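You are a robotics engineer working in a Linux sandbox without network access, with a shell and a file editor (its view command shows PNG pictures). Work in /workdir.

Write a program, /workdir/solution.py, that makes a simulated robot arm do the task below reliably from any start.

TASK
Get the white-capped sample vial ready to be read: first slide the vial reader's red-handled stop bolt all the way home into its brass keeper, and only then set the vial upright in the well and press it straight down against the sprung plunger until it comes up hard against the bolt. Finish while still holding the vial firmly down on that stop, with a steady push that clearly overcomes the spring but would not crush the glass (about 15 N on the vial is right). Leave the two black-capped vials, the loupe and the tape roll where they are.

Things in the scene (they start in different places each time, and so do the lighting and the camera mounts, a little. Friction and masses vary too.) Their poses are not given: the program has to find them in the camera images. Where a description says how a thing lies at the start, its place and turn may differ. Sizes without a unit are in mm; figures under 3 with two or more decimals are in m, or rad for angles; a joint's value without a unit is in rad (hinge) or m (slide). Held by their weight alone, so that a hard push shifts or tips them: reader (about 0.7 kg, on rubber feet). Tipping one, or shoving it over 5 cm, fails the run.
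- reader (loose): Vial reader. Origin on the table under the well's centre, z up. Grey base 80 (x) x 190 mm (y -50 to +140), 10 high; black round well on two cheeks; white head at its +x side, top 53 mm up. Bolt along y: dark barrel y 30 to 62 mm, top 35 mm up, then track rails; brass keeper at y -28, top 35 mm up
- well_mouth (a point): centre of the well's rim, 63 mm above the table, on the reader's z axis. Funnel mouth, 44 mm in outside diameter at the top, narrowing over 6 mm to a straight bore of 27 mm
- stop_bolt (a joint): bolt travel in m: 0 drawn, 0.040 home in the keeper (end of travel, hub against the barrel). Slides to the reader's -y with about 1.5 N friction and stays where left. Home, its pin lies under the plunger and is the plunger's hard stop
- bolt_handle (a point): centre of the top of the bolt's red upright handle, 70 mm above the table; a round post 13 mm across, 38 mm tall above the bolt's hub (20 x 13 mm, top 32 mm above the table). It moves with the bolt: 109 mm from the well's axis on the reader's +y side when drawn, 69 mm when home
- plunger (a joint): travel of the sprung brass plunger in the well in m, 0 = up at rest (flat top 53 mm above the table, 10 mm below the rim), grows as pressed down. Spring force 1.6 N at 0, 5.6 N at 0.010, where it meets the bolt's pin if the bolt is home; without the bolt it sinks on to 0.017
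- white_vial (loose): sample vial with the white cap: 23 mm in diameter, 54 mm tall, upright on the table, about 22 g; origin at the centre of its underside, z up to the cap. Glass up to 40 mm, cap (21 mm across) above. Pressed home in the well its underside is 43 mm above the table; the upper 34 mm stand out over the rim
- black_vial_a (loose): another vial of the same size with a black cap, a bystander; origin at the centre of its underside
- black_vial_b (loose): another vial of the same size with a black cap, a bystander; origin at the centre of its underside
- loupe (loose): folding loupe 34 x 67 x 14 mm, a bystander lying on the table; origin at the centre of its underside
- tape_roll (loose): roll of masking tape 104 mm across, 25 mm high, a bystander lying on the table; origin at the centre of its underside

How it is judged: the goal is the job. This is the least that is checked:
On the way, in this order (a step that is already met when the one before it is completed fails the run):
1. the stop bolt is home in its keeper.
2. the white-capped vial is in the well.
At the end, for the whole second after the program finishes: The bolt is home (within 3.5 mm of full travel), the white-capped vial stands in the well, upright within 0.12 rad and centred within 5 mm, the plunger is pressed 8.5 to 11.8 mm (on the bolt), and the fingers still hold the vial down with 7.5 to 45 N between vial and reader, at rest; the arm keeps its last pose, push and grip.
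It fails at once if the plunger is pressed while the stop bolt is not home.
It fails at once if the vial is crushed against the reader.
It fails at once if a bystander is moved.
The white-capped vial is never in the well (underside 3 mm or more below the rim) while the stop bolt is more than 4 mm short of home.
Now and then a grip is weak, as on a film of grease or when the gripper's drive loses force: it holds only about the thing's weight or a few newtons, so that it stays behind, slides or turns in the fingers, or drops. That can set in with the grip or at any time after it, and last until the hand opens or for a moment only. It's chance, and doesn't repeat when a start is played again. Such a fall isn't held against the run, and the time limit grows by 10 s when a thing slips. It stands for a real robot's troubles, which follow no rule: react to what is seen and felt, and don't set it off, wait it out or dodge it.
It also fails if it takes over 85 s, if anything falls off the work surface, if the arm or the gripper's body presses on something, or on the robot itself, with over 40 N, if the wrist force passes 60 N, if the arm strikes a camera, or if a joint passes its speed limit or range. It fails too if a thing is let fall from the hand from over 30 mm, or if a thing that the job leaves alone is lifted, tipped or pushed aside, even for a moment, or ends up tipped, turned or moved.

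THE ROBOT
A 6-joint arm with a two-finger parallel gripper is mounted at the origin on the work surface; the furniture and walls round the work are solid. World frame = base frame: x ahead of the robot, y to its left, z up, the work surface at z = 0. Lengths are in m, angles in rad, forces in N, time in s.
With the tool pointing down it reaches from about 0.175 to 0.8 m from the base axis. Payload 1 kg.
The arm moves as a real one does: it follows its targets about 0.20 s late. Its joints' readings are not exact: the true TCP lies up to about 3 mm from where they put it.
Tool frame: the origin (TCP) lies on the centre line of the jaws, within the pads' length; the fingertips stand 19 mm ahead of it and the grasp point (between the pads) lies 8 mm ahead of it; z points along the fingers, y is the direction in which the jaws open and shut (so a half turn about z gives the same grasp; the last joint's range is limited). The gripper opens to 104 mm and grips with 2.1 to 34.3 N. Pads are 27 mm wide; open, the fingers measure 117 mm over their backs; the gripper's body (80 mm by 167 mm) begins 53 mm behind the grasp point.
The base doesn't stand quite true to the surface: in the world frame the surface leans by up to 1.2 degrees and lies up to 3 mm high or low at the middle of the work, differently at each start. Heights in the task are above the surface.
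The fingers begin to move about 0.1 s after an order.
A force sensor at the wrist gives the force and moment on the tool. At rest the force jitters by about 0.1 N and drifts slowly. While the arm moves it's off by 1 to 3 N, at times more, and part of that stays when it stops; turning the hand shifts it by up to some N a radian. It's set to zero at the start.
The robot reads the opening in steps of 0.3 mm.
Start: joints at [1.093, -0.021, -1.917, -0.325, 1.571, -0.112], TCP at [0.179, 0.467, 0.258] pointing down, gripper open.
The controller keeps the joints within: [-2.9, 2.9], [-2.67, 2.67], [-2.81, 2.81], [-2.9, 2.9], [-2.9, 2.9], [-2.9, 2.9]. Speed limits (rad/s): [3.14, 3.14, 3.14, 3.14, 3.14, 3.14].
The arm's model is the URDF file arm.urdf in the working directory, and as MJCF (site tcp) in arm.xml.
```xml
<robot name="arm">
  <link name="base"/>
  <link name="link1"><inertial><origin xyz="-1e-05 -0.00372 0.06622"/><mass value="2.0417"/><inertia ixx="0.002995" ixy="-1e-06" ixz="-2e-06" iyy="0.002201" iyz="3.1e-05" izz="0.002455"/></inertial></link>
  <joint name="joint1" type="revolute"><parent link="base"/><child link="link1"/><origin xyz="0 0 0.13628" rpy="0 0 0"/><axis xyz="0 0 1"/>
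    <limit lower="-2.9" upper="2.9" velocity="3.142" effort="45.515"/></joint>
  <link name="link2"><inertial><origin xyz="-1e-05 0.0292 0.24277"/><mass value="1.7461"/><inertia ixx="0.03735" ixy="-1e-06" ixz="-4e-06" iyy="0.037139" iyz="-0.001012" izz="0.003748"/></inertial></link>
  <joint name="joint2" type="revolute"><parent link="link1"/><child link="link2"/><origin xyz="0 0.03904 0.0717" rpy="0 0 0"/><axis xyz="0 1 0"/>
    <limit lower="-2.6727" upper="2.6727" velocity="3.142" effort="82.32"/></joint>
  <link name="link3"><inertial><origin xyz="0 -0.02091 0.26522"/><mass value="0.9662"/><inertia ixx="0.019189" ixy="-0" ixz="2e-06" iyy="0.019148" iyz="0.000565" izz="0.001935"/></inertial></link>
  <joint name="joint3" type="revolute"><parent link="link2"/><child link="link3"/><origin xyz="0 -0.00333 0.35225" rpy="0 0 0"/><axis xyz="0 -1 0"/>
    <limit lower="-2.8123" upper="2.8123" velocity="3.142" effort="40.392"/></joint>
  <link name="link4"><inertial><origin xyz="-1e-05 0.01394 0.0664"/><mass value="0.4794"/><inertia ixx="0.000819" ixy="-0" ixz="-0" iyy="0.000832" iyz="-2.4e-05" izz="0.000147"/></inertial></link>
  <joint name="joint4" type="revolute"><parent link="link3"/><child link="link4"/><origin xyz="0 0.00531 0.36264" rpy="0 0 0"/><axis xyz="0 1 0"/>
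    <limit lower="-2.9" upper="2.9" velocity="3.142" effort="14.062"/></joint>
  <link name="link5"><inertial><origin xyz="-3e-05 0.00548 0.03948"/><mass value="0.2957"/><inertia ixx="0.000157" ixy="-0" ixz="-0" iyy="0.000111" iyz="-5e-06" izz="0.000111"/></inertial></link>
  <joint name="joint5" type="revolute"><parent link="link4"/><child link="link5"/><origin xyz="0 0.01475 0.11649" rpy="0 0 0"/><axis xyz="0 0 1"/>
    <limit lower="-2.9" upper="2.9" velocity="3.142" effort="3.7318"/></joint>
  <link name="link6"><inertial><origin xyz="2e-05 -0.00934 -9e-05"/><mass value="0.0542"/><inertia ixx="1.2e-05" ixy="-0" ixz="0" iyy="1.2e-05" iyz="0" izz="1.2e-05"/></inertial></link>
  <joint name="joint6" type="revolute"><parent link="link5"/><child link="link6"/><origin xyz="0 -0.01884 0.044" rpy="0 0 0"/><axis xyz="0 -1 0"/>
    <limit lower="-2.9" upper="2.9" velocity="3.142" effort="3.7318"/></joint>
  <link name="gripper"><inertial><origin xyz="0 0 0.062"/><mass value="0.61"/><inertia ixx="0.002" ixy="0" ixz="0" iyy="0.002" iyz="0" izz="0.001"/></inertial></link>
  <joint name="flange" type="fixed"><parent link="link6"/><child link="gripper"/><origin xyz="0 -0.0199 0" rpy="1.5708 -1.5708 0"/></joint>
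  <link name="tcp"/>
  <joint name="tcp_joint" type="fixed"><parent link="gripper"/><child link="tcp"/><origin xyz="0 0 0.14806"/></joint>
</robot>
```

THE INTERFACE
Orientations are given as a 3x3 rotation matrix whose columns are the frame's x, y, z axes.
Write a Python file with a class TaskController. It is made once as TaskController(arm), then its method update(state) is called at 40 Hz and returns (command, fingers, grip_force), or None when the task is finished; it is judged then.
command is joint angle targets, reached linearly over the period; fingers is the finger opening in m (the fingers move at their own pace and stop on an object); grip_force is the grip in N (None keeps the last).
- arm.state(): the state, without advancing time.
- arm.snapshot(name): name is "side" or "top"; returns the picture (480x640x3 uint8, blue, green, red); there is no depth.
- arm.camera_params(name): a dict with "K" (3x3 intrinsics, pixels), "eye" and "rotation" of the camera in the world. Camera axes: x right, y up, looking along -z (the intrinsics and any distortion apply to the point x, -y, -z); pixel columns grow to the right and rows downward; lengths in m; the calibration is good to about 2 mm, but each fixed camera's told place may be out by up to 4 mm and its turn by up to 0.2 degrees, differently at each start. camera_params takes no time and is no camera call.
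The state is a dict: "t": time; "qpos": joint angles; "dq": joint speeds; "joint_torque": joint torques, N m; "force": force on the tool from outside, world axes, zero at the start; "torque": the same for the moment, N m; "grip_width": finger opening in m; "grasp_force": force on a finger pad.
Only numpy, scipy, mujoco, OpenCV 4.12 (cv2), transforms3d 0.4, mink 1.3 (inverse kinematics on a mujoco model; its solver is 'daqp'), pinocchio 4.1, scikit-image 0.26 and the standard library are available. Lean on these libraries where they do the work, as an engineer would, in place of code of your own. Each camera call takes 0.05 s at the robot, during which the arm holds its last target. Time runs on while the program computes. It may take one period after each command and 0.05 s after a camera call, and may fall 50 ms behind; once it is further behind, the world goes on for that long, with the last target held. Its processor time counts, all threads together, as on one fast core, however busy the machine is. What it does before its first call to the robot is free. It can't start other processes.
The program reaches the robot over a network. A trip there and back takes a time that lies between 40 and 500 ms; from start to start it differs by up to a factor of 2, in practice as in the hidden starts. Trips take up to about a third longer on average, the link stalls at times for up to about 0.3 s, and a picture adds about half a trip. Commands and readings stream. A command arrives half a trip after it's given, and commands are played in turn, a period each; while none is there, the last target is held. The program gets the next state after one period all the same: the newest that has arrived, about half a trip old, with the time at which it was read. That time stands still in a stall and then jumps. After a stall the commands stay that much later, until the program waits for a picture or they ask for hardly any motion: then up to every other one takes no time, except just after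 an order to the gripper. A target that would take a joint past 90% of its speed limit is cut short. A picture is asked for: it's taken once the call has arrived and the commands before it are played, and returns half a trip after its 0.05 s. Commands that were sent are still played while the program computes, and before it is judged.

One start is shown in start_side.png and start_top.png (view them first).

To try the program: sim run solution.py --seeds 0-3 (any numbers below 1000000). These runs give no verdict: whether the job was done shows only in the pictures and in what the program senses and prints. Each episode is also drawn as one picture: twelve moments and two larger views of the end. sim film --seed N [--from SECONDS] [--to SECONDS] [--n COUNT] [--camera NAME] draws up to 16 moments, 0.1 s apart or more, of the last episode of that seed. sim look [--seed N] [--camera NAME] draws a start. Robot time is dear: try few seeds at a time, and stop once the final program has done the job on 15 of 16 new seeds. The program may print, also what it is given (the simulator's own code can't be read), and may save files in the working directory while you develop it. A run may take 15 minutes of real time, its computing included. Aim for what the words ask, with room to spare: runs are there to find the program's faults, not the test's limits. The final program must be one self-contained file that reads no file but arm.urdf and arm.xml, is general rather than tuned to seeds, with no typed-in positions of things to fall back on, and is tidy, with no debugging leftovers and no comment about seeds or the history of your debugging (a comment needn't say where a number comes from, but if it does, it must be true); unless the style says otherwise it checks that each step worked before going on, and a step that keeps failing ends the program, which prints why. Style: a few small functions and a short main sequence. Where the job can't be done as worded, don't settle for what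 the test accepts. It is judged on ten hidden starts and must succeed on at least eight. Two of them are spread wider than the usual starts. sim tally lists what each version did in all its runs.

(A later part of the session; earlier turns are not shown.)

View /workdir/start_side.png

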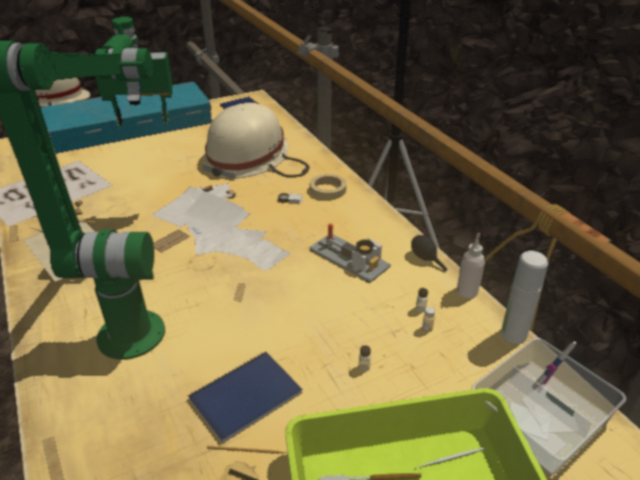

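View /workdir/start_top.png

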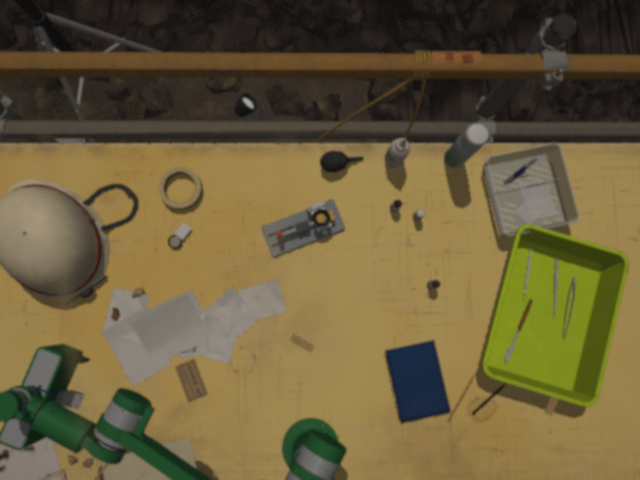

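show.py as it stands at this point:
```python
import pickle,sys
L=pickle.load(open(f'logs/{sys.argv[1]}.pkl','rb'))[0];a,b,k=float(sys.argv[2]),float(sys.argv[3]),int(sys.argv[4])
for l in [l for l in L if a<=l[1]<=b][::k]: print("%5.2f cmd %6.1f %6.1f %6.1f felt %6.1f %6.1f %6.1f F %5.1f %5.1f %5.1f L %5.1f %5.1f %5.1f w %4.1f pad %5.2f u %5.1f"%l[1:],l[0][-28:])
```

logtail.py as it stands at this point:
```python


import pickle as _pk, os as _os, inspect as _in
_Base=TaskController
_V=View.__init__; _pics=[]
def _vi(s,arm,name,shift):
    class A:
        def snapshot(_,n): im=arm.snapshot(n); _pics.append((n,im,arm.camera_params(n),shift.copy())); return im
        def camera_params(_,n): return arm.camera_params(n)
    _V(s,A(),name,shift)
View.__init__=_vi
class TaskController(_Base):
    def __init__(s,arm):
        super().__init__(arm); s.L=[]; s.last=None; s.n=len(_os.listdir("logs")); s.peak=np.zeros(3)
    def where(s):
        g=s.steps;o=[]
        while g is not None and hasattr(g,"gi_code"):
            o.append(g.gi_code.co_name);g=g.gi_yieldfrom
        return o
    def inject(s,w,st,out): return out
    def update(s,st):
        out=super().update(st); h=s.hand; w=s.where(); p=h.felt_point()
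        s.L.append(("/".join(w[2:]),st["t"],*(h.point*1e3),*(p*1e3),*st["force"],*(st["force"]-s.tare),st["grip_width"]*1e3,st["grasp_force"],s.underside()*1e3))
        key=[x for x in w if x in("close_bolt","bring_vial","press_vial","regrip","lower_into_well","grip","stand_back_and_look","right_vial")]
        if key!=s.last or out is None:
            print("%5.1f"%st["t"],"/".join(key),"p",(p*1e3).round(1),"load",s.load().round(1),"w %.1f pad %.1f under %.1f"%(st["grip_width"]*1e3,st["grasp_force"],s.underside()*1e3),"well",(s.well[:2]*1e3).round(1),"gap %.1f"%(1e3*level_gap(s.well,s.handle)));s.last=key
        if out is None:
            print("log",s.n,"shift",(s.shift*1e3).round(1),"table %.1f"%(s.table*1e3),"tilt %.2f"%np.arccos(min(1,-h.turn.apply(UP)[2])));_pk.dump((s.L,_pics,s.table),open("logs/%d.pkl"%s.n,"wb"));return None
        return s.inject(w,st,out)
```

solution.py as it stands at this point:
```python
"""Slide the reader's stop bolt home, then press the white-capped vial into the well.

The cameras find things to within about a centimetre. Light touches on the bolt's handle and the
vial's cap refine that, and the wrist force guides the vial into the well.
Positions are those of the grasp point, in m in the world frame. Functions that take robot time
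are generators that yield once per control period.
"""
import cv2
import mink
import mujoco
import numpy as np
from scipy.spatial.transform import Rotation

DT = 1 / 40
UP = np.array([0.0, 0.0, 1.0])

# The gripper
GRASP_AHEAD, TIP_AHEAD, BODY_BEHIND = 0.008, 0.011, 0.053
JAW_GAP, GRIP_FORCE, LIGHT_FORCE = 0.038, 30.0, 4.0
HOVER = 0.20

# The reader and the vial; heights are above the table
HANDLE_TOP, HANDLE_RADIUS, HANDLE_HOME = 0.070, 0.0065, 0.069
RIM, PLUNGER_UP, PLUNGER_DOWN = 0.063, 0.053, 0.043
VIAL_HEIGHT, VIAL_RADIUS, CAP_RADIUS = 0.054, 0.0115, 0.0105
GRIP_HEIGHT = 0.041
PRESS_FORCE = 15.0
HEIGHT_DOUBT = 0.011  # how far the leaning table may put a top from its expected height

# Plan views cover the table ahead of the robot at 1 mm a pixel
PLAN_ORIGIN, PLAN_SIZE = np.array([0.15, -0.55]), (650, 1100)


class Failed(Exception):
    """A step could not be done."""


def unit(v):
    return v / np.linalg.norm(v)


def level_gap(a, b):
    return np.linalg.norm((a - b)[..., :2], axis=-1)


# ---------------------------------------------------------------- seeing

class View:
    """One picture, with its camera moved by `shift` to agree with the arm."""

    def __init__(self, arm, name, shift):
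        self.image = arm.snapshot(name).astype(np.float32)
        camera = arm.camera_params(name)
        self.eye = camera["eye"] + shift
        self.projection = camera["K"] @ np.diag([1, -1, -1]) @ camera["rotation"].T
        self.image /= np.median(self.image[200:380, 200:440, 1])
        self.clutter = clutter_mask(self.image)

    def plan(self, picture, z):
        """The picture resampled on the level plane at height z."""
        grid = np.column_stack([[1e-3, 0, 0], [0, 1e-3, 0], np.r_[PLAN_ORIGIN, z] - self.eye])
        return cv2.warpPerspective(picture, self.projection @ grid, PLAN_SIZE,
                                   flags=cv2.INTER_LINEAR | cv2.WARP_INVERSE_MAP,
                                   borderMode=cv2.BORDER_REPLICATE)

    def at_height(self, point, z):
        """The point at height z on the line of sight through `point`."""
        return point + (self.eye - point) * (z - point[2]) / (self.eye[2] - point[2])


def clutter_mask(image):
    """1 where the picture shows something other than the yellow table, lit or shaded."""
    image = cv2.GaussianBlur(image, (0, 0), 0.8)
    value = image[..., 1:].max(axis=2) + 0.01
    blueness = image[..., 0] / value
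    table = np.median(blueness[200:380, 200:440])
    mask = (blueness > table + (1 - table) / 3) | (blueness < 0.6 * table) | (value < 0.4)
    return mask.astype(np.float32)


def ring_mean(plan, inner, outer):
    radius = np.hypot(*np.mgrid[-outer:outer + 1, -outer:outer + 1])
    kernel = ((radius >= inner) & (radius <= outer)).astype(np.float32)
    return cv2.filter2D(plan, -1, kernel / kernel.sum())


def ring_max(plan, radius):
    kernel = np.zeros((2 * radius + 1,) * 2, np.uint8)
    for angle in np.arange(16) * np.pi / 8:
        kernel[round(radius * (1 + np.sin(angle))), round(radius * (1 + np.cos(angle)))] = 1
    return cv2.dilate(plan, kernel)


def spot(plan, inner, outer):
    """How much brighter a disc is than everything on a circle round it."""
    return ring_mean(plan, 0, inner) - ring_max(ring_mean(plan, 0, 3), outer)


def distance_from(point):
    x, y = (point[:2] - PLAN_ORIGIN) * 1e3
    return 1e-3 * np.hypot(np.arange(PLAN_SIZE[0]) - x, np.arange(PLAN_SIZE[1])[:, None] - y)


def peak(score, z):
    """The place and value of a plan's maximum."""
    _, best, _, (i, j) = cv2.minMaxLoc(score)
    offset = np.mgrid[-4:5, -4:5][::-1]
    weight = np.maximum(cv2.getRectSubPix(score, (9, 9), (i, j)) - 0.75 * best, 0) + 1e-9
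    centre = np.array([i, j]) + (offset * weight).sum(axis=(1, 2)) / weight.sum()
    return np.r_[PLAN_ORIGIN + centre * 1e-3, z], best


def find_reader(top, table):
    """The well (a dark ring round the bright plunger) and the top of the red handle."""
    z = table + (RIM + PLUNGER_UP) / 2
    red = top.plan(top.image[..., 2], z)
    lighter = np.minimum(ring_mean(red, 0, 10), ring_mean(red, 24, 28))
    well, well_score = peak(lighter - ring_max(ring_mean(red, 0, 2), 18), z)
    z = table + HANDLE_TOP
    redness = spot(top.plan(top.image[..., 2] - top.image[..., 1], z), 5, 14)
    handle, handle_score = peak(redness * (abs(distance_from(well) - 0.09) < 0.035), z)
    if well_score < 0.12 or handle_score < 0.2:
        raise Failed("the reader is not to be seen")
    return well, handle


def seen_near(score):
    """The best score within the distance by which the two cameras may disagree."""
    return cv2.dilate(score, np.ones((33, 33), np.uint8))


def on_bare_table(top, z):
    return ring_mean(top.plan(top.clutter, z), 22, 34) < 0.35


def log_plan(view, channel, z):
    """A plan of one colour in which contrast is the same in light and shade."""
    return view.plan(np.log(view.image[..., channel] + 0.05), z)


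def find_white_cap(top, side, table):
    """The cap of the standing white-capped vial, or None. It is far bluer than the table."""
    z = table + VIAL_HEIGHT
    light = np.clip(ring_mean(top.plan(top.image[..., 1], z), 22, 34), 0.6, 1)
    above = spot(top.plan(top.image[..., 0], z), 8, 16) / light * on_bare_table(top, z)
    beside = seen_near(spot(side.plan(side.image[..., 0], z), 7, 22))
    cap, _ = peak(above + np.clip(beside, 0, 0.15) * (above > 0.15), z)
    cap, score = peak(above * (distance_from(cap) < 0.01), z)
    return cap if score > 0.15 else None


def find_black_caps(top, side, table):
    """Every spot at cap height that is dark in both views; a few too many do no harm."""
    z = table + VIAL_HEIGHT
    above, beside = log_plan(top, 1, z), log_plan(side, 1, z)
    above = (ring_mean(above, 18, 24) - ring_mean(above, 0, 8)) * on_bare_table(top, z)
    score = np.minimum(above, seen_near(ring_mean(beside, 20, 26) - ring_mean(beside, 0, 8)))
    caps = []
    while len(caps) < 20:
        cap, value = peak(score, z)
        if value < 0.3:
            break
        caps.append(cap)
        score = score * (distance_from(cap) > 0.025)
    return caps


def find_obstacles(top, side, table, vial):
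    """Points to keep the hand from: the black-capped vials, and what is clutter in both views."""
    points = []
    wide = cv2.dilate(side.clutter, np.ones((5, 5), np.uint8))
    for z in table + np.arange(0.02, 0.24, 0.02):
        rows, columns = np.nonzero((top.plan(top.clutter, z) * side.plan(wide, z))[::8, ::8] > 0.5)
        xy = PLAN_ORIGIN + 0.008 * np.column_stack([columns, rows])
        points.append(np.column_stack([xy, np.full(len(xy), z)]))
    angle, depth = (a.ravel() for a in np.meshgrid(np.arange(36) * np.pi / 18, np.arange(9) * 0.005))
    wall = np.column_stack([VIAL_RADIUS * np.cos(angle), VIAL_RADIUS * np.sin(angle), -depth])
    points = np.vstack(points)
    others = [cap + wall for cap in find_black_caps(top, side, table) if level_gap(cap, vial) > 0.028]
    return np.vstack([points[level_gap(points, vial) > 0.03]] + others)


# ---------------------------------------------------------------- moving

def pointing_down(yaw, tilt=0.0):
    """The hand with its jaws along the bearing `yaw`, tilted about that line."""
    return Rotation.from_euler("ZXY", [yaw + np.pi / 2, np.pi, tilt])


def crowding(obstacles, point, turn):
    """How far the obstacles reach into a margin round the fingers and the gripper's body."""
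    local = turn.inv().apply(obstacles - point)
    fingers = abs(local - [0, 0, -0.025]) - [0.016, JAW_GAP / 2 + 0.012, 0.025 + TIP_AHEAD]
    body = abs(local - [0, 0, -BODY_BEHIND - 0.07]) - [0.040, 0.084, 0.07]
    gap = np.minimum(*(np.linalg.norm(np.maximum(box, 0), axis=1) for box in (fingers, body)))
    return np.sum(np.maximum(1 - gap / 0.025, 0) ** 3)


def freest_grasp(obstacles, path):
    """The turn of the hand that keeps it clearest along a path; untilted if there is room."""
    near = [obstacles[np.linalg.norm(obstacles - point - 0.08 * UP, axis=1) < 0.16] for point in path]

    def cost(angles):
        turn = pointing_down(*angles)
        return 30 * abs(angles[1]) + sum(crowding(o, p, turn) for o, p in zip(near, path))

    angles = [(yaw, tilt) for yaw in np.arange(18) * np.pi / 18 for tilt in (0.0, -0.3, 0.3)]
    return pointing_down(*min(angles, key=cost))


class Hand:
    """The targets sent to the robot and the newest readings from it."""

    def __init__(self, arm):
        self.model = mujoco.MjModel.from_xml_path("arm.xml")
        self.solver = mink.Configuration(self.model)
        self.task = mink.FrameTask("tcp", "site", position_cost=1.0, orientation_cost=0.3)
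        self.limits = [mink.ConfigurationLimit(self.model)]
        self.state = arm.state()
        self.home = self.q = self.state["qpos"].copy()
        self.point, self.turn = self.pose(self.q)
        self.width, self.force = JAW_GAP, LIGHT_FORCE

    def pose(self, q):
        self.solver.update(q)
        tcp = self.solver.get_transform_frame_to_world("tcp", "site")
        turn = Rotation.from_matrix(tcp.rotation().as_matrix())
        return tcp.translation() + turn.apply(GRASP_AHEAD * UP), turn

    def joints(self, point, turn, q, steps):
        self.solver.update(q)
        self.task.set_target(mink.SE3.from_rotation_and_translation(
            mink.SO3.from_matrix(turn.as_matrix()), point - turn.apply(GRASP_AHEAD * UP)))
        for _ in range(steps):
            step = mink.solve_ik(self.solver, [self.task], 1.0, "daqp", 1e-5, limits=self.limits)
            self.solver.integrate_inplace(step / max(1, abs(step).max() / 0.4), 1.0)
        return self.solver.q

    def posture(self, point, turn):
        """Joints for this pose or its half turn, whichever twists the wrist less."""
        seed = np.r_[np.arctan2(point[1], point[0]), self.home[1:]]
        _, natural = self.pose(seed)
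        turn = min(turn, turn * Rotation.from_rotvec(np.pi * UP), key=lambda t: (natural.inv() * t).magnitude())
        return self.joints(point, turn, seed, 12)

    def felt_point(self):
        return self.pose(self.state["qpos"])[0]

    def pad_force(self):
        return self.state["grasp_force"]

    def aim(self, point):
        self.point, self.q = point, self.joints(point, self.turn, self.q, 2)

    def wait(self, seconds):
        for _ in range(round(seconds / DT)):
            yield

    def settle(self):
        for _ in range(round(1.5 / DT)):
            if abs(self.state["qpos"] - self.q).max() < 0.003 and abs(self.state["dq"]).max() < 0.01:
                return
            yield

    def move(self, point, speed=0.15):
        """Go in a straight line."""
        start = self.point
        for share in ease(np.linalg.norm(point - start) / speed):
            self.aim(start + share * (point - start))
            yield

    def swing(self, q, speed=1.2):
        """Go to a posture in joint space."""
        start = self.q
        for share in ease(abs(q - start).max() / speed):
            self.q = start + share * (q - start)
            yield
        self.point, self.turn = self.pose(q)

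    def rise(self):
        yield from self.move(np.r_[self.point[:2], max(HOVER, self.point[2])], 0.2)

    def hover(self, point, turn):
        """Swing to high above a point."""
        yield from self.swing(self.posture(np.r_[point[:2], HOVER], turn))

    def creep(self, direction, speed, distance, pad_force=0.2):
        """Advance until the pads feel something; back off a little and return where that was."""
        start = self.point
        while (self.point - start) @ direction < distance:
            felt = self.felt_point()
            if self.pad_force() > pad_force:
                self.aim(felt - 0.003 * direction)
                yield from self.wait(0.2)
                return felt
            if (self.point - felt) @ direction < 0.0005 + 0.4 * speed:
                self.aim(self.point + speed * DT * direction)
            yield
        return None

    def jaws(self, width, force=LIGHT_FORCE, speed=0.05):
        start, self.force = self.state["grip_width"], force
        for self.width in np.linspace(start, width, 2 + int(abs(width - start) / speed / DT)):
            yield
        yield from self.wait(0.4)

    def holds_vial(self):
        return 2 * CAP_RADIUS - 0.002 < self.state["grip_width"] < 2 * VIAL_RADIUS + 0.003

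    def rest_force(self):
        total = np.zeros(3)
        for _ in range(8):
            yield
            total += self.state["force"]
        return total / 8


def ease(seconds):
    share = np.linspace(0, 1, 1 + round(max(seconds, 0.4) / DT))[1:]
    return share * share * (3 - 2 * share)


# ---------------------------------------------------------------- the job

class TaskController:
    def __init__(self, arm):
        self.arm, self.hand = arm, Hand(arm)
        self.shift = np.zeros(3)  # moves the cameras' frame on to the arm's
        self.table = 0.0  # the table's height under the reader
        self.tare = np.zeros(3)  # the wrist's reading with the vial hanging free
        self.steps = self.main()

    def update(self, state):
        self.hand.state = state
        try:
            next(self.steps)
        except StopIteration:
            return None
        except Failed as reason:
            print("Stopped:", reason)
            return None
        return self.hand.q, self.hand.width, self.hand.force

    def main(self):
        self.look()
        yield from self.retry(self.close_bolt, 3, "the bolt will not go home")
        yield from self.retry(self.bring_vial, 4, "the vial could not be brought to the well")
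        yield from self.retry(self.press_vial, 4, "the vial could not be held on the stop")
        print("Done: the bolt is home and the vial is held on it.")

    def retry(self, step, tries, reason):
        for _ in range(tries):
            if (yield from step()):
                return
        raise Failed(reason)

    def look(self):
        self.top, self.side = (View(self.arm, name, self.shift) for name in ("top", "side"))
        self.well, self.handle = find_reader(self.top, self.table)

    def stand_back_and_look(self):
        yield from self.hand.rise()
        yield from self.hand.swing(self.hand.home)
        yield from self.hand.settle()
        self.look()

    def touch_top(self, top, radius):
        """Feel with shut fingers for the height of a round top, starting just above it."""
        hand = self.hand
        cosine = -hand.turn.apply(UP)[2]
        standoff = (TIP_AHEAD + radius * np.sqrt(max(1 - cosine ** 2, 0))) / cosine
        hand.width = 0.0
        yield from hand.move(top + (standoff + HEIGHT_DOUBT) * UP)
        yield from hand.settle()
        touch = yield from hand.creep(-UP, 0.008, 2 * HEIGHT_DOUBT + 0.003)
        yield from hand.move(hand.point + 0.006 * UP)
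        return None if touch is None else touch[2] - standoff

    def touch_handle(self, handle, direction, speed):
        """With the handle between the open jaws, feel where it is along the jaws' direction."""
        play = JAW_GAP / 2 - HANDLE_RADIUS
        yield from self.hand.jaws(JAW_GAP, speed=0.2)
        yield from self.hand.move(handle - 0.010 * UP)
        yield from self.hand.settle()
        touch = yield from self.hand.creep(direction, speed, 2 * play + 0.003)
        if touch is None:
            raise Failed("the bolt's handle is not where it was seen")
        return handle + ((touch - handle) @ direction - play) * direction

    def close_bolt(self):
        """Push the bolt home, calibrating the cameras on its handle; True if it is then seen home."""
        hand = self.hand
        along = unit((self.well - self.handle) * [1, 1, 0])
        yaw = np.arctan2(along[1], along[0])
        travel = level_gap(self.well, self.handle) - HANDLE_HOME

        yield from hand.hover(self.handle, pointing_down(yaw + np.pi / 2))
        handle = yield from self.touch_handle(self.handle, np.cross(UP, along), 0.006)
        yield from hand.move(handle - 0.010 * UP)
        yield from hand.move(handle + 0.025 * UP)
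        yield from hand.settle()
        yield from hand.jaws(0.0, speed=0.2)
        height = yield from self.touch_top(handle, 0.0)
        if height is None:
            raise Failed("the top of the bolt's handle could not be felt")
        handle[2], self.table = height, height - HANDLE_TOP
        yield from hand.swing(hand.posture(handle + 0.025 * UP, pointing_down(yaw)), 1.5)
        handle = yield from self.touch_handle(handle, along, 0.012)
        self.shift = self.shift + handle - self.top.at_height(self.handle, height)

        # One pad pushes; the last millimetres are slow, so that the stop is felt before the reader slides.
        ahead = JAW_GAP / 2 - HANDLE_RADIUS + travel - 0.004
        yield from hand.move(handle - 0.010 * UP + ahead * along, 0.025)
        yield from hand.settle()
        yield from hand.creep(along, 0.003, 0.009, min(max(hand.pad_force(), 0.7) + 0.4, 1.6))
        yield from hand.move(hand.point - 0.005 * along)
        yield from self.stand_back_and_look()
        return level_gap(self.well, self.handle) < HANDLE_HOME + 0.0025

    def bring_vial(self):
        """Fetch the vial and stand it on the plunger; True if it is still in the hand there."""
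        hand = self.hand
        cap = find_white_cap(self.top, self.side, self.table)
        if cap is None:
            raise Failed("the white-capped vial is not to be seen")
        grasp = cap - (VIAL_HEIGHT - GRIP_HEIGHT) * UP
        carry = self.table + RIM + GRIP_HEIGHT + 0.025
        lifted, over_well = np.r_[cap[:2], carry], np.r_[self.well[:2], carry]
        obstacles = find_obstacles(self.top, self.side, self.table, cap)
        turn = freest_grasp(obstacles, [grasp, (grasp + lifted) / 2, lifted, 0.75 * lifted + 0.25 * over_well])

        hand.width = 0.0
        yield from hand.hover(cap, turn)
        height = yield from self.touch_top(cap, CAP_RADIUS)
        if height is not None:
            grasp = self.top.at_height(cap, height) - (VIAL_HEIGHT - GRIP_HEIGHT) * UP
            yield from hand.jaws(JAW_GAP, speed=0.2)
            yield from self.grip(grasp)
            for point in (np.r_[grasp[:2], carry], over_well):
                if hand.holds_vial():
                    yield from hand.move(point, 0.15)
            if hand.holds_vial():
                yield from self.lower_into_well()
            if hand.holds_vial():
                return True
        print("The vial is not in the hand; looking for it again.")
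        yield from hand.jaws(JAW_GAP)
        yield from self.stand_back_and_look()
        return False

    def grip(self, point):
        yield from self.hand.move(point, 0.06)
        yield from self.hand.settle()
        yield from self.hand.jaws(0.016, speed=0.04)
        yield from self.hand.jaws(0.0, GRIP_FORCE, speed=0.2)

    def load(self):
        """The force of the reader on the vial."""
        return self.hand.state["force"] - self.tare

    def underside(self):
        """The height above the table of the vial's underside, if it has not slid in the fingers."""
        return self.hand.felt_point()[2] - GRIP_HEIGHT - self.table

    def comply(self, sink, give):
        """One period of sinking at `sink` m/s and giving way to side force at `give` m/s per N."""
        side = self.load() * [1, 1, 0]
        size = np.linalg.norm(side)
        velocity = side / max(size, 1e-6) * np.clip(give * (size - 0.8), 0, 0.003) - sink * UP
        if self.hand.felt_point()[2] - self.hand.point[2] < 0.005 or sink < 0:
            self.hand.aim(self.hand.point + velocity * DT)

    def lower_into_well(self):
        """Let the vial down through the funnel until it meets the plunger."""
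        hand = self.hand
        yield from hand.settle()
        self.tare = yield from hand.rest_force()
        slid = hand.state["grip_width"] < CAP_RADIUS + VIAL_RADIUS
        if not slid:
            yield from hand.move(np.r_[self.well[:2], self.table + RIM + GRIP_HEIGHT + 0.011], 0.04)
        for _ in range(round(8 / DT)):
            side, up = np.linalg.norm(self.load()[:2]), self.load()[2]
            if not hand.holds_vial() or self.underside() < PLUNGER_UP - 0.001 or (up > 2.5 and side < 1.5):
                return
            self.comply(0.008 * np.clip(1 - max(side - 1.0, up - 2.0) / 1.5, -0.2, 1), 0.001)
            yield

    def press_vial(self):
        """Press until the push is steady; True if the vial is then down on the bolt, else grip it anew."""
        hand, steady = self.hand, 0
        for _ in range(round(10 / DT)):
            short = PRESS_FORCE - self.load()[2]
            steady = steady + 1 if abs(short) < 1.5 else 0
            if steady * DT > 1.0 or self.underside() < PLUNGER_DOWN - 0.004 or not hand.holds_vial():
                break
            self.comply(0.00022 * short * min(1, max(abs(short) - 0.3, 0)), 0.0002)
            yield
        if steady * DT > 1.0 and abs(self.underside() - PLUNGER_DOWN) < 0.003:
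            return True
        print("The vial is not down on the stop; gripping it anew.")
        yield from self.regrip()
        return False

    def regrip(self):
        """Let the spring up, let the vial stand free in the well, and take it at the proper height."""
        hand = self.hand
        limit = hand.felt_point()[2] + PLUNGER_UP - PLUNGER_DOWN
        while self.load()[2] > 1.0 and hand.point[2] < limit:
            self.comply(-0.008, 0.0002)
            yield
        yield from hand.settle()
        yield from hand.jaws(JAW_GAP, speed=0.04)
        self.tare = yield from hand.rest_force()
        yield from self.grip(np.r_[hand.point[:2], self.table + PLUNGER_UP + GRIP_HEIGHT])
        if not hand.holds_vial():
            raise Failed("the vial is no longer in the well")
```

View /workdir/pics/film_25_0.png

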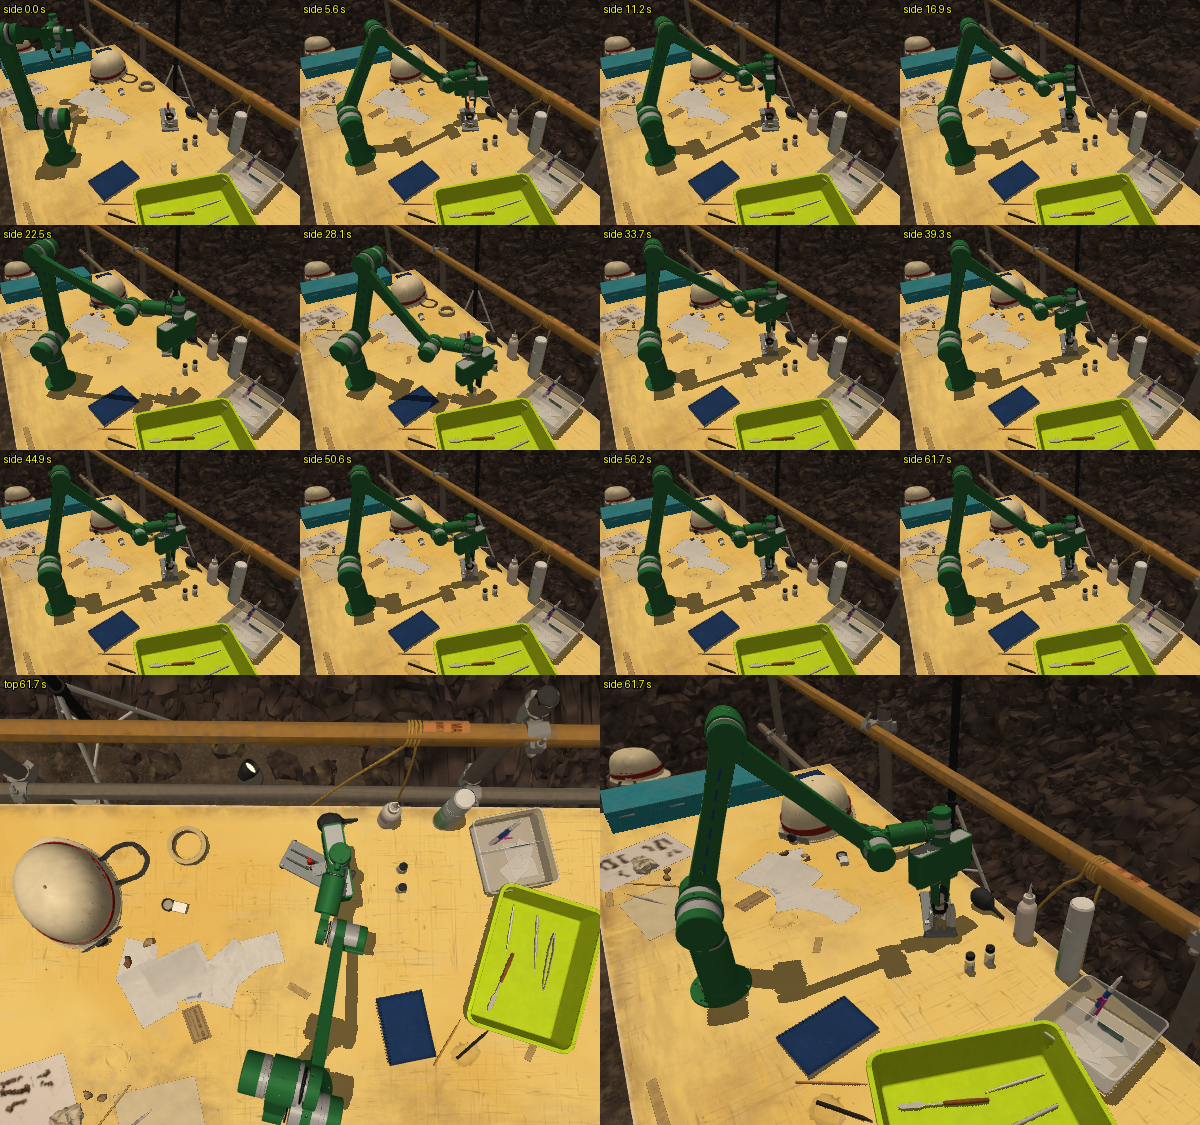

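```bash
cd /workdir; python show.py 0 24.5 31 8; python show.py 0 34.5 38 4; sed -i 's/s.n=len(_os.listdir("logs"))/s.n=int.from_bytes(_os.urandom(2),"big")/' logtail.py
```

```text
24.51 cmd  384.7 -334.8   74.8 felt  384.8 -334.8   78.3 F   1.3 -15.5   0.3 L   1.3 -15.5   0.3 w  0.3 pad  0.00 u  32.2 bring_vial/touch_top/creep
24.71 cmd  384.7 -334.8   73.2 felt  384.7 -334.8   76.9 F   1.0 -15.2   0.3 L   1.0 -15.2   0.3 w  0.3 pad  0.00 u  30.9 bring_vial/touch_top/creep
24.91 cmd  384.7 -334.8   71.6 felt  384.7 -334.8   75.4 F   0.9 -15.0   0.2 L   0.9 -15.0   0.2 w  0.3 pad  0.00 u  29.3 bring_vial/touch_top/creep
25.11 cmd  384.7 -334.8   70.0 felt  384.7 -334.8   73.8 F   1.2 -15.2  -0.1 L   1.2 -15.2  -0.1 w  0.3 pad  0.00 u  27.7 bring_vial/touch_top/creep
25.31 cmd  384.7 -334.8   68.4 felt  384.7 -334.8   72.2 F   1.2 -15.2   0.3 L   1.2 -15.2   0.3 w  0.3 pad  0.00 u  26.1 bring_vial/touch_top/creep
25.51 cmd  384.7 -334.8   66.8 felt  384.7 -334.8   70.6 F   1.4 -15.4   0.3 L   1.4 -15.4   0.3 w  0.3 pad  0.00 u  24.5 bring_vial/touch_top/creep
25.71 cmd  384.7 -334.8   65.2 felt  384.7 -334.8   69.0 F   1.0 -15.2   0.4 L   1.0 -15.2   0.4 w  0.3 pad  0.00 u  22.9 bring_vial/touch_top/creep
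25.91 cmd  384.7 -334.8   63.6 felt  384.7 -334.8   67.4 F   1.2 -15.2   0.5 L   1.2 -15.2   0.5 w  0.3 pad  0.00 u  21.3 bring_vial/touch_top/creep
26.11 cmd  384.7 -334.8   62.0 felt  384.7 -334.8   65.8 F   1.5 -15.4   0.7 L   1.5 -15.4   0.7 w  0.3 pad  0.00 u  19.7 bring_vial/touch_top/creep
26.31 cmd  384.8 -334.8   68.2 felt  385.3 -335.2   65.1 F   0.5 -14.5   4.4 L   0.5 -14.5   4.4 w  0.3 pad  2.29 u  19.1 ng_vial/touch_top/creep/wait
26.51 cmd  384.8 -334.8   70.1 felt  385.9 -335.9   65.1 F   0.5 -14.6   7.8 L   0.5 -14.6   7.8 w  0.3 pad  3.76 u  19.0 bring_vial/touch_top/move
26.71 cmd  384.8 -334.8   73.9 felt  384.0 -334.1   65.4 F   1.0 -15.2  -0.4 L   1.0 -15.2  -0.4 w  0.3 pad  0.00 u  19.4 bring_vial/touch_top/move
26.91 cmd  384.8 -334.8   74.2 felt  383.6 -333.9   69.1 F   1.1 -14.9  -0.3 L   1.1 -14.9  -0.3 w  0.3 pad  0.00 u  23.0 bring_vial/jaws
26.92 cmd  384.8 -334.8   74.2 felt  383.6 -333.9   69.3 F   1.2 -15.1  -0.3 L   1.2 -15.1  -0.3 w  0.3 pad  0.00 u  23.2 bring_vial/jaws/wait
27.31 cmd  384.8 -334.8   74.2 felt  384.6 -334.7   73.9 F   1.5 -15.1  -0.3 L   1.5 -15.1  -0.3 w 23.3 pad  0.00 u  27.8 bring_vial/jaws/wait
27.51 cmd  384.8 -334.9   69.9 felt  384.7 -334.8   74.1 F   1.6 -14.9  -0.0 L   1.6 -14.9  -0.0 w 37.6 pad  0.00 u  28.1 bring_vial/grip/move
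27.71 cmd  384.9 -335.6   53.3 felt  384.7 -334.8   74.2 F   1.3 -15.0  -0.0 L   1.3 -15.0  -0.0 w 38.0 pad  0.00 u  28.1 bring_vial/grip/move
27.91 cmd  385.0 -336.0   41.4 felt  385.5 -335.6   72.7 F   1.7 -15.4   0.2 L   1.7 -15.4   0.2 w 38.0 pad  0.00 u  26.6 bring_vial/grip/move
28.11 cmd  385.0 -336.0   41.2 felt  385.7 -336.0   59.4 F   1.2 -15.3   0.2 L   1.2 -15.3   0.2 w 38.0 pad  0.00 u  13.3 bring_vial/grip/settle
28.31 cmd  385.0 -336.0   41.2 felt  385.1 -335.8   45.8 F   1.1 -15.0   0.0 L   1.1 -15.0   0.0 w 38.0 pad  0.00 u  -0.3 bring_vial/grip/settle
28.42 cmd  385.0 -336.0   41.2 felt  385.1 -336.0   43.0 F   1.1 -15.2   0.4 L   1.1 -15.2   0.4 w 38.0 pad  0.00 u  -3.0 bring_vial/grip/settle
28.71 cmd  385.0 -336.0   41.2 felt  385.1 -336.1   41.4 F   1.6 -15.1   0.1 L   1.6 -15.1   0.1 w 38.0 pad  0.00 u  -4.6 bring_vial/grip/jaws
28.91 cmd  385.0 -336.0   41.2 felt  385.0 -336.0   41.3 F   1.5 -15.1   0.2 L   1.5 -15.1   0.2 w 38.0 pad  0.00 u  -4.8 bring_vial/grip/jaws
29.11 cmd  385.0 -336.0   41.2 felt  385.0 -336.0   41.2 F   1.4 -15.2   0.3 L   1.4 -15.2   0.3 w 33.3 pad  0.00 u  -4.8 bring_vial/grip/jaws
29.31 cmd  385.0 -336.0   41.2 felt  384.9 -336.1   41.2 F   1.3 -15.2   0.4 L   1.3 -15.2   0.4 w 25.3 pad  0.03 u  -4.8 bring_vial/grip/jaws/wait
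29.51 cmd  385.0 -336.0   41.2 felt  384.8 -336.2   41.2 F   1.3 -15.1   0.2 L   1.3 -15.1   0.2 w 23.0 pad  4.00 u  -4.8 bring_vial/grip/jaws/wait
29.71 cmd  385.0 -336.0   41.2 felt  384.8 -336.2   41.2 F   1.5 -15.1   0.3 L   1.5 -15.1   0.3 w 23.0 pad  4.00 u  -4.8 bring_vial/grip/jaws
29.91 cmd  385.0 -336.0   41.2 felt  384.8 -336.2   41.2 F   1.4 -15.1   0.2 L   1.4 -15.1   0.2 w 22.3 pad 29.99 u  -4.8 bring_vial/grip/jaws/wait
30.11 cmd  385.0 -336.0   41.2 felt  384.8 -336.2   41.2 F   1.4 -15.3   0.2 L   1.4 -15.3   0.2 w 22.3 pad 30.00 u  -4.8 bring_vial/grip/jaws/wait
30.15 cmd  385.0 -336.0   50.9 felt  384.8 -336.2   41.2 F   1.3 -15.2   0.3 L   1.3 -15.2   0.3 w 22.3 pad 29.99 u  -4.8 bring_vial/move
30.51 cmd  385.0 -336.0   90.4 felt  384.8 -336.2   41.2 F   1.4 -15.2   0.2 L   1.4 -15.2   0.2 w 22.3 pad 29.99 u  -4.8 bring_vial/move
30.71 cmd  385.0 -336.0  127.7 felt  383.6 -334.7   47.6 F   0.5 -14.9  -0.7 L   0.5 -14.9  -0.7 w 22.3 pad 29.99 u   1.5 bring_vial/move
30.91 cmd  386.0 -334.2  134.0 felt  384.1 -335.3   79.4 F   1.3 -15.7  -0.3 L   1.3 -15.7  -0.3 w 22.3 pad 29.99 u  33.3 bring_vial/move
34.51 cmd  539.9  -67.1  117.4 felt  540.0  -67.3  119.8 F   1.4 -15.3   0.3 L   0.1  -0.1   0.5 w 22.3 pad 29.99 u  73.8 bring_vial/lower_into_well
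34.61 cmd  539.9  -67.1  116.6 felt  540.0  -67.2  119.0 F   1.2 -15.4   0.1 L  -0.1  -0.2   0.3 w 22.3 pad 29.99 u  72.9 bring_vial/lower_into_well
34.71 cmd  539.9  -67.1  115.8 felt  539.9  -67.2  118.1 F   1.3 -15.2   0.3 L  -0.0  -0.0   0.5 w 22.3 pad 29.99 u  72.1 bring_vial/lower_into_well
34.81 cmd  539.9  -67.1  115.0 felt  539.9  -67.2  117.3 F   1.5 -15.1   0.2 L   0.2   0.1   0.4 w 22.3 pad 29.99 u  71.2 bring_vial/lower_into_well
34.91 cmd  539.9  -67.1  114.2 felt  539.9  -67.2  116.5 F   1.3 -15.1   0.1 L  -0.0   0.1   0.3 w 22.3 pad 29.99 u  70.4 bring_vial/lower_into_well
35.01 cmd  539.9  -67.1  113.4 felt  539.9  -67.2  115.6 F   1.5 -15.2  -0.2 L   0.2   0.0  -0.1 w 22.3 pad 29.99 u  69.6 bring_vial/lower_into_well
35.11 cmd  539.9  -67.1  112.6 felt  539.9  -67.1  114.8 F   1.7 -15.2  -0.1 L   0.4  -0.0   0.0 w 22.3 pad 29.99 u  68.8 bring_vial/lower_into_well
35.21 cmd  539.9  -67.1  111.8 felt  539.9  -67.1  114.0 F   1.3 -15.1  -0.0 L   0.0   0.0   0.1 w 22.3 pad 29.99 u  68.0 bring_vial/lower_into_well
35.31 cmd  539.9  -67.1  111.0 felt  539.9  -67.2  113.2 F   0.9 -15.2   0.3 L  -0.4  -0.0   0.4 w 22.3 pad 29.99 u  67.2 bring_vial/lower_into_well
35.41 cmd  539.9  -67.1  110.2 felt  539.9  -67.2  112.4 F   1.3 -15.3  -0.2 L  -0.1  -0.1   0.0 w 22.3 pad 29.99 u  66.4 bring_vial/lower_into_well
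35.51 cmd  539.9  -67.1  109.4 felt  539.9  -67.2  111.6 F   1.3 -15.5   0.1 L  -0.1  -0.3   0.3 w 22.3 pad 29.99 u  65.6 bring_vial/lower_into_well
35.61 cmd  539.9  -67.1  108.6 felt  539.9  -67.1  110.8 F   1.2 -15.5  -0.0 L  -0.1  -0.3   0.2 w 22.3 pad 29.99 u  64.8 bring_vial/lower_into_well
35.71 cmd  539.9  -67.1  107.8 felt  539.9  -67.1  110.0 F   1.2 -15.3  -0.1 L  -0.1  -0.1   0.1 w 22.3 pad 29.99 u  64.0 bring_vial/lower_into_well
35.81 cmd  539.9  -67.1  107.0 felt  539.9  -67.1  109.2 F   1.3 -15.1  -0.1 L   0.0   0.1   0.1 w 22.3 pad 29.99 u  63.2 bring_vial/lower_into_well
35.91 cmd  539.9  -67.1  106.2 felt  539.9  -67.2  108.4 F   1.1 -15.5   0.1 L  -0.2  -0.3   0.2 w 22.3 pad 29.99 u  62.4 bring_vial/lower_into_well
36.01 cmd  539.9  -67.1  105.4 felt  539.9  -67.2  107.6 F   1.2 -15.3   0.4 L  -0.1  -0.1   0.6 w 22.3 pad 29.99 u  61.6 bring_vial/lower_into_well
36.11 cmd  539.9  -67.1  104.6 felt  539.9  -67.2  106.8 F   1.2 -15.3   0.3 L  -0.1  -0.1   0.5 w 22.3 pad 29.99 u  60.8 bring_vial/lower_into_well
36.21 cmd  539.9  -67.1  103.8 felt  539.9  -67.2  106.0 F   1.3 -15.5   0.1 L   0.0  -0.3   0.3 w 22.3 pad 29.99 u  60.0 bring_vial/lower_into_well
36.31 cmd  539.9  -67.1  103.0 felt  539.9  -67.2  105.2 F   1.3 -15.3   0.0 L   0.0  -0.1   0.2 w 22.3 pad 29.99 u  59.2 bring_vial/lower_into_well
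36.41 cmd  539.9  -67.1  102.2 felt  539.9  -67.1  104.4 F   1.1 -15.0  -0.3 L  -0.2   0.2  -0.2 w 22.3 pad 29.99 u  58.4 bring_vial/lower_into_well
36.51 cmd  539.9  -67.1  101.4 felt  539.9  -67.1  103.6 F   1.4 -15.2  -0.1 L   0.1  -0.0   0.0 w 22.3 pad 29.99 u  57.6 bring_vial/lower_into_well
36.61 cmd  539.9  -67.1  100.6 felt  539.9  -67.2  102.8 F   1.2 -15.1  -0.1 L  -0.1   0.1   0.1 w 22.3 pad 29.99 u  56.8 bring_vial/lower_into_well
36.71 cmd  539.9  -67.1   99.8 felt  539.9  -67.2  102.0 F   1.0 -15.2  -0.1 L  -0.3   0.0   0.1 w 22.3 pad 29.99 u  56.0 bring_vial/lower_into_well
36.81 cmd  539.9  -67.1   99.0 felt  540.1  -67.2  101.5 F   0.9 -15.2   1.2 L  -0.4  -0.0   1.4 w 22.3 pad 30.00 u  55.4 bring_vial/lower_into_well
36.91 cmd  539.9  -67.1   98.7 felt  540.5  -67.4  101.4 F  -0.1 -14.7   3.7 L  -1.4   0.5   3.9 w 22.3 pad 30.00 u  55.4 press_vial
37.01 cmd  539.8  -67.1   98.5 felt  540.8  -67.4  101.3 F  -2.1 -14.4   6.9 L  -3.4   0.8   7.1 w 22.3 pad 30.00 u  55.3 press_vial
37.11 cmd  539.8  -67.1   98.3 felt  541.0  -67.5  101.3 F  -3.6 -14.4   8.6 L  -4.9   0.8   8.7 w 22.3 pad 30.00 u  55.2 press_vial
37.21 cmd  539.7  -67.1   98.2 felt  541.1  -67.5  101.2 F  -4.2 -14.3   9.6 L  -5.5   0.9   9.8 w 22.3 pad 30.00 u  55.2 press_vial
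37.31 cmd  539.6  -67.1   98.1 felt  541.1  -67.5  101.2 F  -4.7 -14.2  10.3 L  -6.0   1.0  10.5 w 22.3 pad 30.00 u  55.2 press_vial
37.41 cmd  539.5  -67.0   98.0 felt  541.1  -67.5  101.2 F  -4.8 -14.1  10.6 L  -6.1   1.1  10.8 w 22.3 pad 30.00 u  55.2 press_vial
37.51 cmd  539.4  -67.0   97.9 felt  541.1  -67.5  101.2 F  -5.0 -14.2  10.9 L  -6.3   1.0  11.0 w 22.3 pad 30.00 u  55.1 press_vial
37.61 cmd  539.2  -67.0   97.8 felt  541.1  -67.5  101.2 F  -5.1 -14.2  11.2 L  -6.4   1.0  11.4 w 22.3 pad 30.00 u  55.1 press_vial
37.71 cmd  539.1  -67.0   97.8 felt  541.1  -67.5  101.2 F  -5.2 -14.1  11.6 L  -6.5   1.1  11.8 w 22.3 pad 30.00 u  55.1 press_vial
37.81 cmd  539.0  -67.0   97.7 felt  541.1  -67.5  101.1 F  -5.4 -14.1  12.0 L  -6.7   1.1  12.2 w 22.3 pad 30.00 u  55.1 press_vial
37.91 cmd  538.9  -66.9   97.6 felt  541.1  -67.5  101.1 F  -5.4 -14.2  12.4 L  -6.7   1.0  12.5 w 22.3 pad 30.00 u  55.1 press_vial
```

```bash
cd /workdir; python - <<'E'
s=open('solution.py').read()
a=s.index('    def comply');b=s.index('    def regrip')
s=s[:a]+'''    def comply(self, sink):
        """One period of sinking at `sink` m/s while giving way to any side force."""
        side = self.load() * [1, 1, 0]
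        size = max(np.linalg.norm(side), 1e-6)
        velocity = side / size * np.clip(0.0003 * (size - 0.8), 0, 0.002) - sink * UP
        self.hand.aim(self.hand.point + velocity * DT)

    def lower_into_well(self):
        """Let the vial down on to the plunger, stepping aside wherever it catches on the funnel."""
        hand = self.hand
        yield from hand.settle()
        self.tare = yield from hand.rest_force()
        if hand.state["grip_width"] > CAP_RADIUS + VIAL_RADIUS - 0.0004:  # by the glass, so it hangs no lower
            yield from hand.move(np.r_[self.well[:2], self.table + RIM + GRIP_HEIGHT + 0.010], 0.04)

        def stopped():
            return self.load()[2] > 3.5 or np.linalg.norm(self.load()[:2]) > 2 or not hand.holds_vial()

        for _ in range(6):
            depth = hand.point[2] - (self.table + PLUNGER_UP + GRIP_HEIGHT - 0.003)
            touch = yield from hand.creep(-UP, 0.007, depth, stopped, back=-0.001)
            if touch is None or not hand.holds_vial():
                return
            yield from hand.wait(0.2)
            side = ((yield from hand.rest_force()) - self.tare) * [1, 1, 0]
            if np.linalg.norm(side) < 1.0:
                return
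            yield from hand.move(np.r_[hand.point[:2], touch[2] + 0.001] + 0.0015 * unit(side))
            yield from hand.settle()

    def press_vial(self):
        """Press until the push is steady; True if the vial is then down on the bolt, else grip it anew."""
        hand, steady = self.hand, 0
        for _ in range(round(12 / DT)):
            push, above_stop = self.load()[2], self.underside() - PLUNGER_DOWN
            slid = above_stop < -0.0045 or not hand.holds_vial()
            if slid or (push > 9 and above_stop > 0.005):
                break
            steady = steady + 1 if abs(push - PRESS_FORCE) < 1.2 else 0
            if steady * DT > 1.0:
                return True
            if hand.felt_point()[2] - hand.point[2] < 0.01 or push > PRESS_FORCE:
                self.comply(0.0003 * (PRESS_FORCE - push))
            yield
        print("The vial is not down on the stop; gripping it anew.")
        yield from self.regrip()
        return False

'''+s[b:]
s=s.replace("self.comply(-0.008, 0.0002)","self.comply(-0.008)")
a=s.index('    def creep');b=s.index('    def jaws')
s=s[:a]+'''    def creep(self, direction, speed, distance, stopped=None, back=0.003):
        """Advance until `stopped` (by default, until a pad touches); back off and return where that was."""
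        start = self.point
        for _ in range(round((2 * distance / speed + 2) / DT)):
            felt = self.felt_point()
            if stopped() if stopped else self.pad_force() > 0.2:
                self.aim(self.point + ((felt - self.point) @ direction - back) * direction)
                yield from self.wait(0.2)
                return felt
            if (felt - start) @ direction > distance - 0.0005:
                break
            lead, left = (self.point - felt) @ direction, distance - (self.point - start) @ direction
            if lead < 0.0005 + 0.4 * speed and left > -0.001:
                self.aim(self.point + speed * DT * direction)
            yield
        return None

'''+s[b:]
s=s.replace("        yield from hand.creep(along, 0.003, 0.009, min(max(hand.pad_force(), 0.7) + 0.4, 1.6))","        stop_force = np.clip(hand.pad_force() + 0.4, 1.1, 1.6)\n        yield from hand.creep(along, 0.003, 0.008, lambda: hand.pad_force() > stop_force)")
open('solution.py','w').write(s)
E
cat > drop.py <<'E'

def _inj(s,w,st,out):
    p=s.hand.felt_point()
    if not hasattr(s,"t0"): s.t0=None; s.p0=None
    if "bring_vial" in w and "move" in w and "grip" not in w and s.hand.holds_vial() and s.t0 is None:
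        if s.p0 is None: s.p0=p
        if level_gap(p,s.p0)>0.03: s.t0=st["t"]; print("INJECT drop",s.t0)
    if s.t0 is not None and st["t"]<s.t0+0.3: return out[0],0.026,out[2]
    return out
TaskController.inject=_inj
E
cat solution.py logtail.py > dev.py; sim run dev.py --seeds 2-5
```

```text
seed 2: ran (45.88 s, 0.66 s of it while the program computed)
  peaks (forces smoothed over 0.04 s; joint_speed as a share of its limit): {'wrist_N': 14.41, 'joint_speed': 0.68}
  printed:
      0.0 close_bolt p [178.1 466.3 248. ] load [0. 0. 0.] w 103.9 pad 0.0 under 207.0 well [481.2 -18.9] gap 104.2
     19.6 close_bolt/stand_back_and_look p [491.9  32.5  62.8] load [-2.2  1.3 -2. ] w 38.0 pad 0.9 under 19.0 well [481.2 -18.9] gap 104.2
     21.9 bring_vial p [178.9 465.9 247.8] load [ 0.3 -0.6  0. ] w 38.0 pad 0.0 under 204.1 well [479.4 -23.2] gap 70.2
     28.9 bring_vial/grip p [ 538.8 -167.2   72.6] load [-3.  -0.7  0.1] w 37.6 pad 0.0 under 28.8 well [479.4 -23.2] gap 70.2
     31.5 bring_vial p [ 539.7 -167.6   39.7] load [-3.2 -0.7  0.2] w 22.3 pad 30.0 under -4.0 well [479.4 -23.2] gap 70.2
     33.2 bring_vial/lower_into_well p [506.4 -85.6 131.8] load [-2.  -1.4 -1.1] w 22.3 pad 30.0 under 88.0 well [479.4 -23.2] gap 70.2
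     38.5 press_vial p [479.9 -23.3  94.2] load [-0.4  0.5  1.5] w 22.3 pad 30.0 under 50.4 well [479.4 -23.2] gap 70.2
    Done: the bolt is home and the vial is held on it.
     44.5  p [480.1 -23.5  83.9] load [-2.6  0.7 14.5] w 22.3 pad 30.0 under 40.1 well [479.4 -23.2] gap 70.2
    log 60900 shift [-0.5  0.9  0. ] table 2.7 tilt 0.00
seed 3: ran (51.0 s, 0.62 s of it while the program computed)
  peaks (forces smoothed over 0.04 s; joint_speed as a share of its limit): {'wrist_N': 13.86, 'joint_speed': 0.67}
  printed:
      0.0 close_bolt p [179.7 465.5 248. ] load [0. 0. 0.] w 103.9 pad 0.0 under 207.0 well [443.6  31. ] gap 107.8
     20.2 close_bolt/stand_back_and_look p [423.9  91.2  59.9] load [ 0.4 -1.3 -0.3] w 38.0 pad 0.0 under 19.6 well [443.6  31. ] gap 107.8
     22.3 bring_vial p [180.4 464.8 247.9] load [-0.1  0.1 -0.2] w 38.0 pad 0.0 under 207.6 well [445.9  36.8] gap 68.9
     28.8 bring_vial/grip p [ 587.6 -339.3   76.4] load [-0.2 -2.4  0. ] w 38.0 pad 0.0 under 36.0 well [445.9  36.8] gap 68.9
     31.4 bring_vial p [ 587.9 -339.5   39.9] load [-0.2 -2.4  0.4] w 22.3 pad 30.0 under -0.4 well [445.9  36.8] gap 68.9
     34.6 bring_vial/lower_into_well p [450.8  24.9 128.6] load [-0.2 -2.4 -0. ] w 22.3 pad 30.0 under 88.3 well [445.9  36.8] gap 68.9
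     41.3 press_vial p [445.   37.2  90.8] load [-0.2  0.1  2.1] w 22.3 pad 30.0 under 50.5 well [445.9  36.8] gap 68.9
    Done: the bolt is home and the vial is held on it.
     49.6  p [445.1  37.1  81.1] load [-1.6  0.2 14.2] w 22.3 pad 30.0 under 40.8 well [445.9  36.8] gap 68.9
    log 59978 shift [2.3 5.7 0. ] table -0.7 tilt 0.30
seed 4: ran (52.02 s, 0.65 s of it while the program computed)
  peaks (forces smoothed over 0.04 s; joint_speed as a share of its limit): {'wrist_N': 14.08, 'joint_speed': 0.67}
  printed:
      0.0 close_bolt p [177.1 466.6 248. ] load [0. 0. 0.] w 103.9 pad 0.0 under 207.0 well [561.6  43.4] gap 101.2
     19.8 close_bolt/stand_back_and_look p [582.9  98.3  63.2] load [-0.   7.2  0.1] w 38.0 pad 0.7 under 19.0 well [561.6  43.4] gap 101.2
     21.9 bring_vial p [178.1 466.6 248.2] load [0.  0.  0.4] w 38.0 pad 0.0 under 204.0 well [569.3  47.4] gap 67.6
     28.4 bring_vial/grip p [ 608.2 -261.4   80.5] load [-0.5  4.3 -1.2] w 38.0 pad 0.0 under 36.3 well [569.3  47.4] gap 67.6
     30.9 bring_vial p [ 608.5 -261.6   44.1] load [-0.6  4.4 -1.3] w 22.3 pad 30.0 under -0.1 well [569.3  47.4] gap 67.6
     33.6 bring_vial/lower_into_well p [571.4  33.3 132.2] load [-1.2  4.4 -1.6] w 22.3 pad 30.0 under 88.1 well [569.3  47.4] gap 67.6
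     40.7 press_vial p [568.3  46.3  94.6] load [-0.7 -0.7  2.6] w 22.3 pad 30.0 under 50.5 well [569.3  47.4] gap 67.6
    Done: the bolt is home and the vial is held on it.
     50.6  p [568.4  45.9  85.7] load [-1.5 -0.4 14. ] w 22.3 pad 30.0 under 41.5 well [569.3  47.4] gap 67.6
    log 28052 shift [8.  4.3 0. ] table 3.2 tilt 0.30
seed 5: ran (47.43 s, 0.63 s of it while the program computed)
  peaks (forces smoothed over 0.04 s; joint_speed as a share of its limit): {'wrist_N': 13.98, 'joint_speed': 0.68}
  printed:
      0.0 close_bolt p [177.1 466.6 248.7] load [0. 0. 0.] w 103.9 pad 0.0 under 207.7 well [486.9 -12.3] gap 107.4
     19.9 close_bolt/stand_back_and_look p [488.9  48.6  63.2] load [ 3.5 -1.1  0.2] w 38.0 pad 0.0 under 19.5 well [486.9 -12.3] gap 107.4
     22.1 bring_vial p [177.9 466.2 248.5] load [ 0.5 -0.2 -0.2] w 38.0 pad 0.0 under 204.7 well [490. -11.] gap 68.2
     29.3 bring_vial/grip p [ 471.  -216.9   70.5] load [ 4.2 -3.1 -0.1] w 38.0 pad 0.0 under 26.8 well [490. -11.] gap 68.2
     31.9 bring_vial p [ 471.8 -217.9   37.7] load [ 4.4 -3.1  0.1] w 22.3 pad 30.0 under -6.1 well [490. -11.] gap 68.2
     33.9 bring_vial/lower_into_well p [488.5 -31.3 131.7] load [ 3.7 -3.8 -0.2] w 22.3 pad 30.0 under 87.9 well [490. -11.] gap 68.2
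     39.0 press_vial p [490.4 -11.1  94.1] load [-0.4 -0.   1.5] w 22.3 pad 30.0 under 50.3 well [490. -11.] gap 68.2
    Done: the bolt is home and the vial is held on it.
     46.0  p [490.8 -11.4  83.7] load [-2.6  0.4 14.2] w 22.3 pad 30.0 under 39.9 well [490. -11.] gap 68.2
    log 21072 shift [3.2 2.1 0. ] table 2.8 tilt 0.00
seed 2 drawn, picture: /workdir/pics/film_29_2.png
seed 3 drawn, picture: /workdir/pics/film_29_3.png
seed 4 drawn, picture: /workdir/pics/film_29_4.png
seed 5 drawn, picture: /workdir/pics/film_29_5.png
4 run
```

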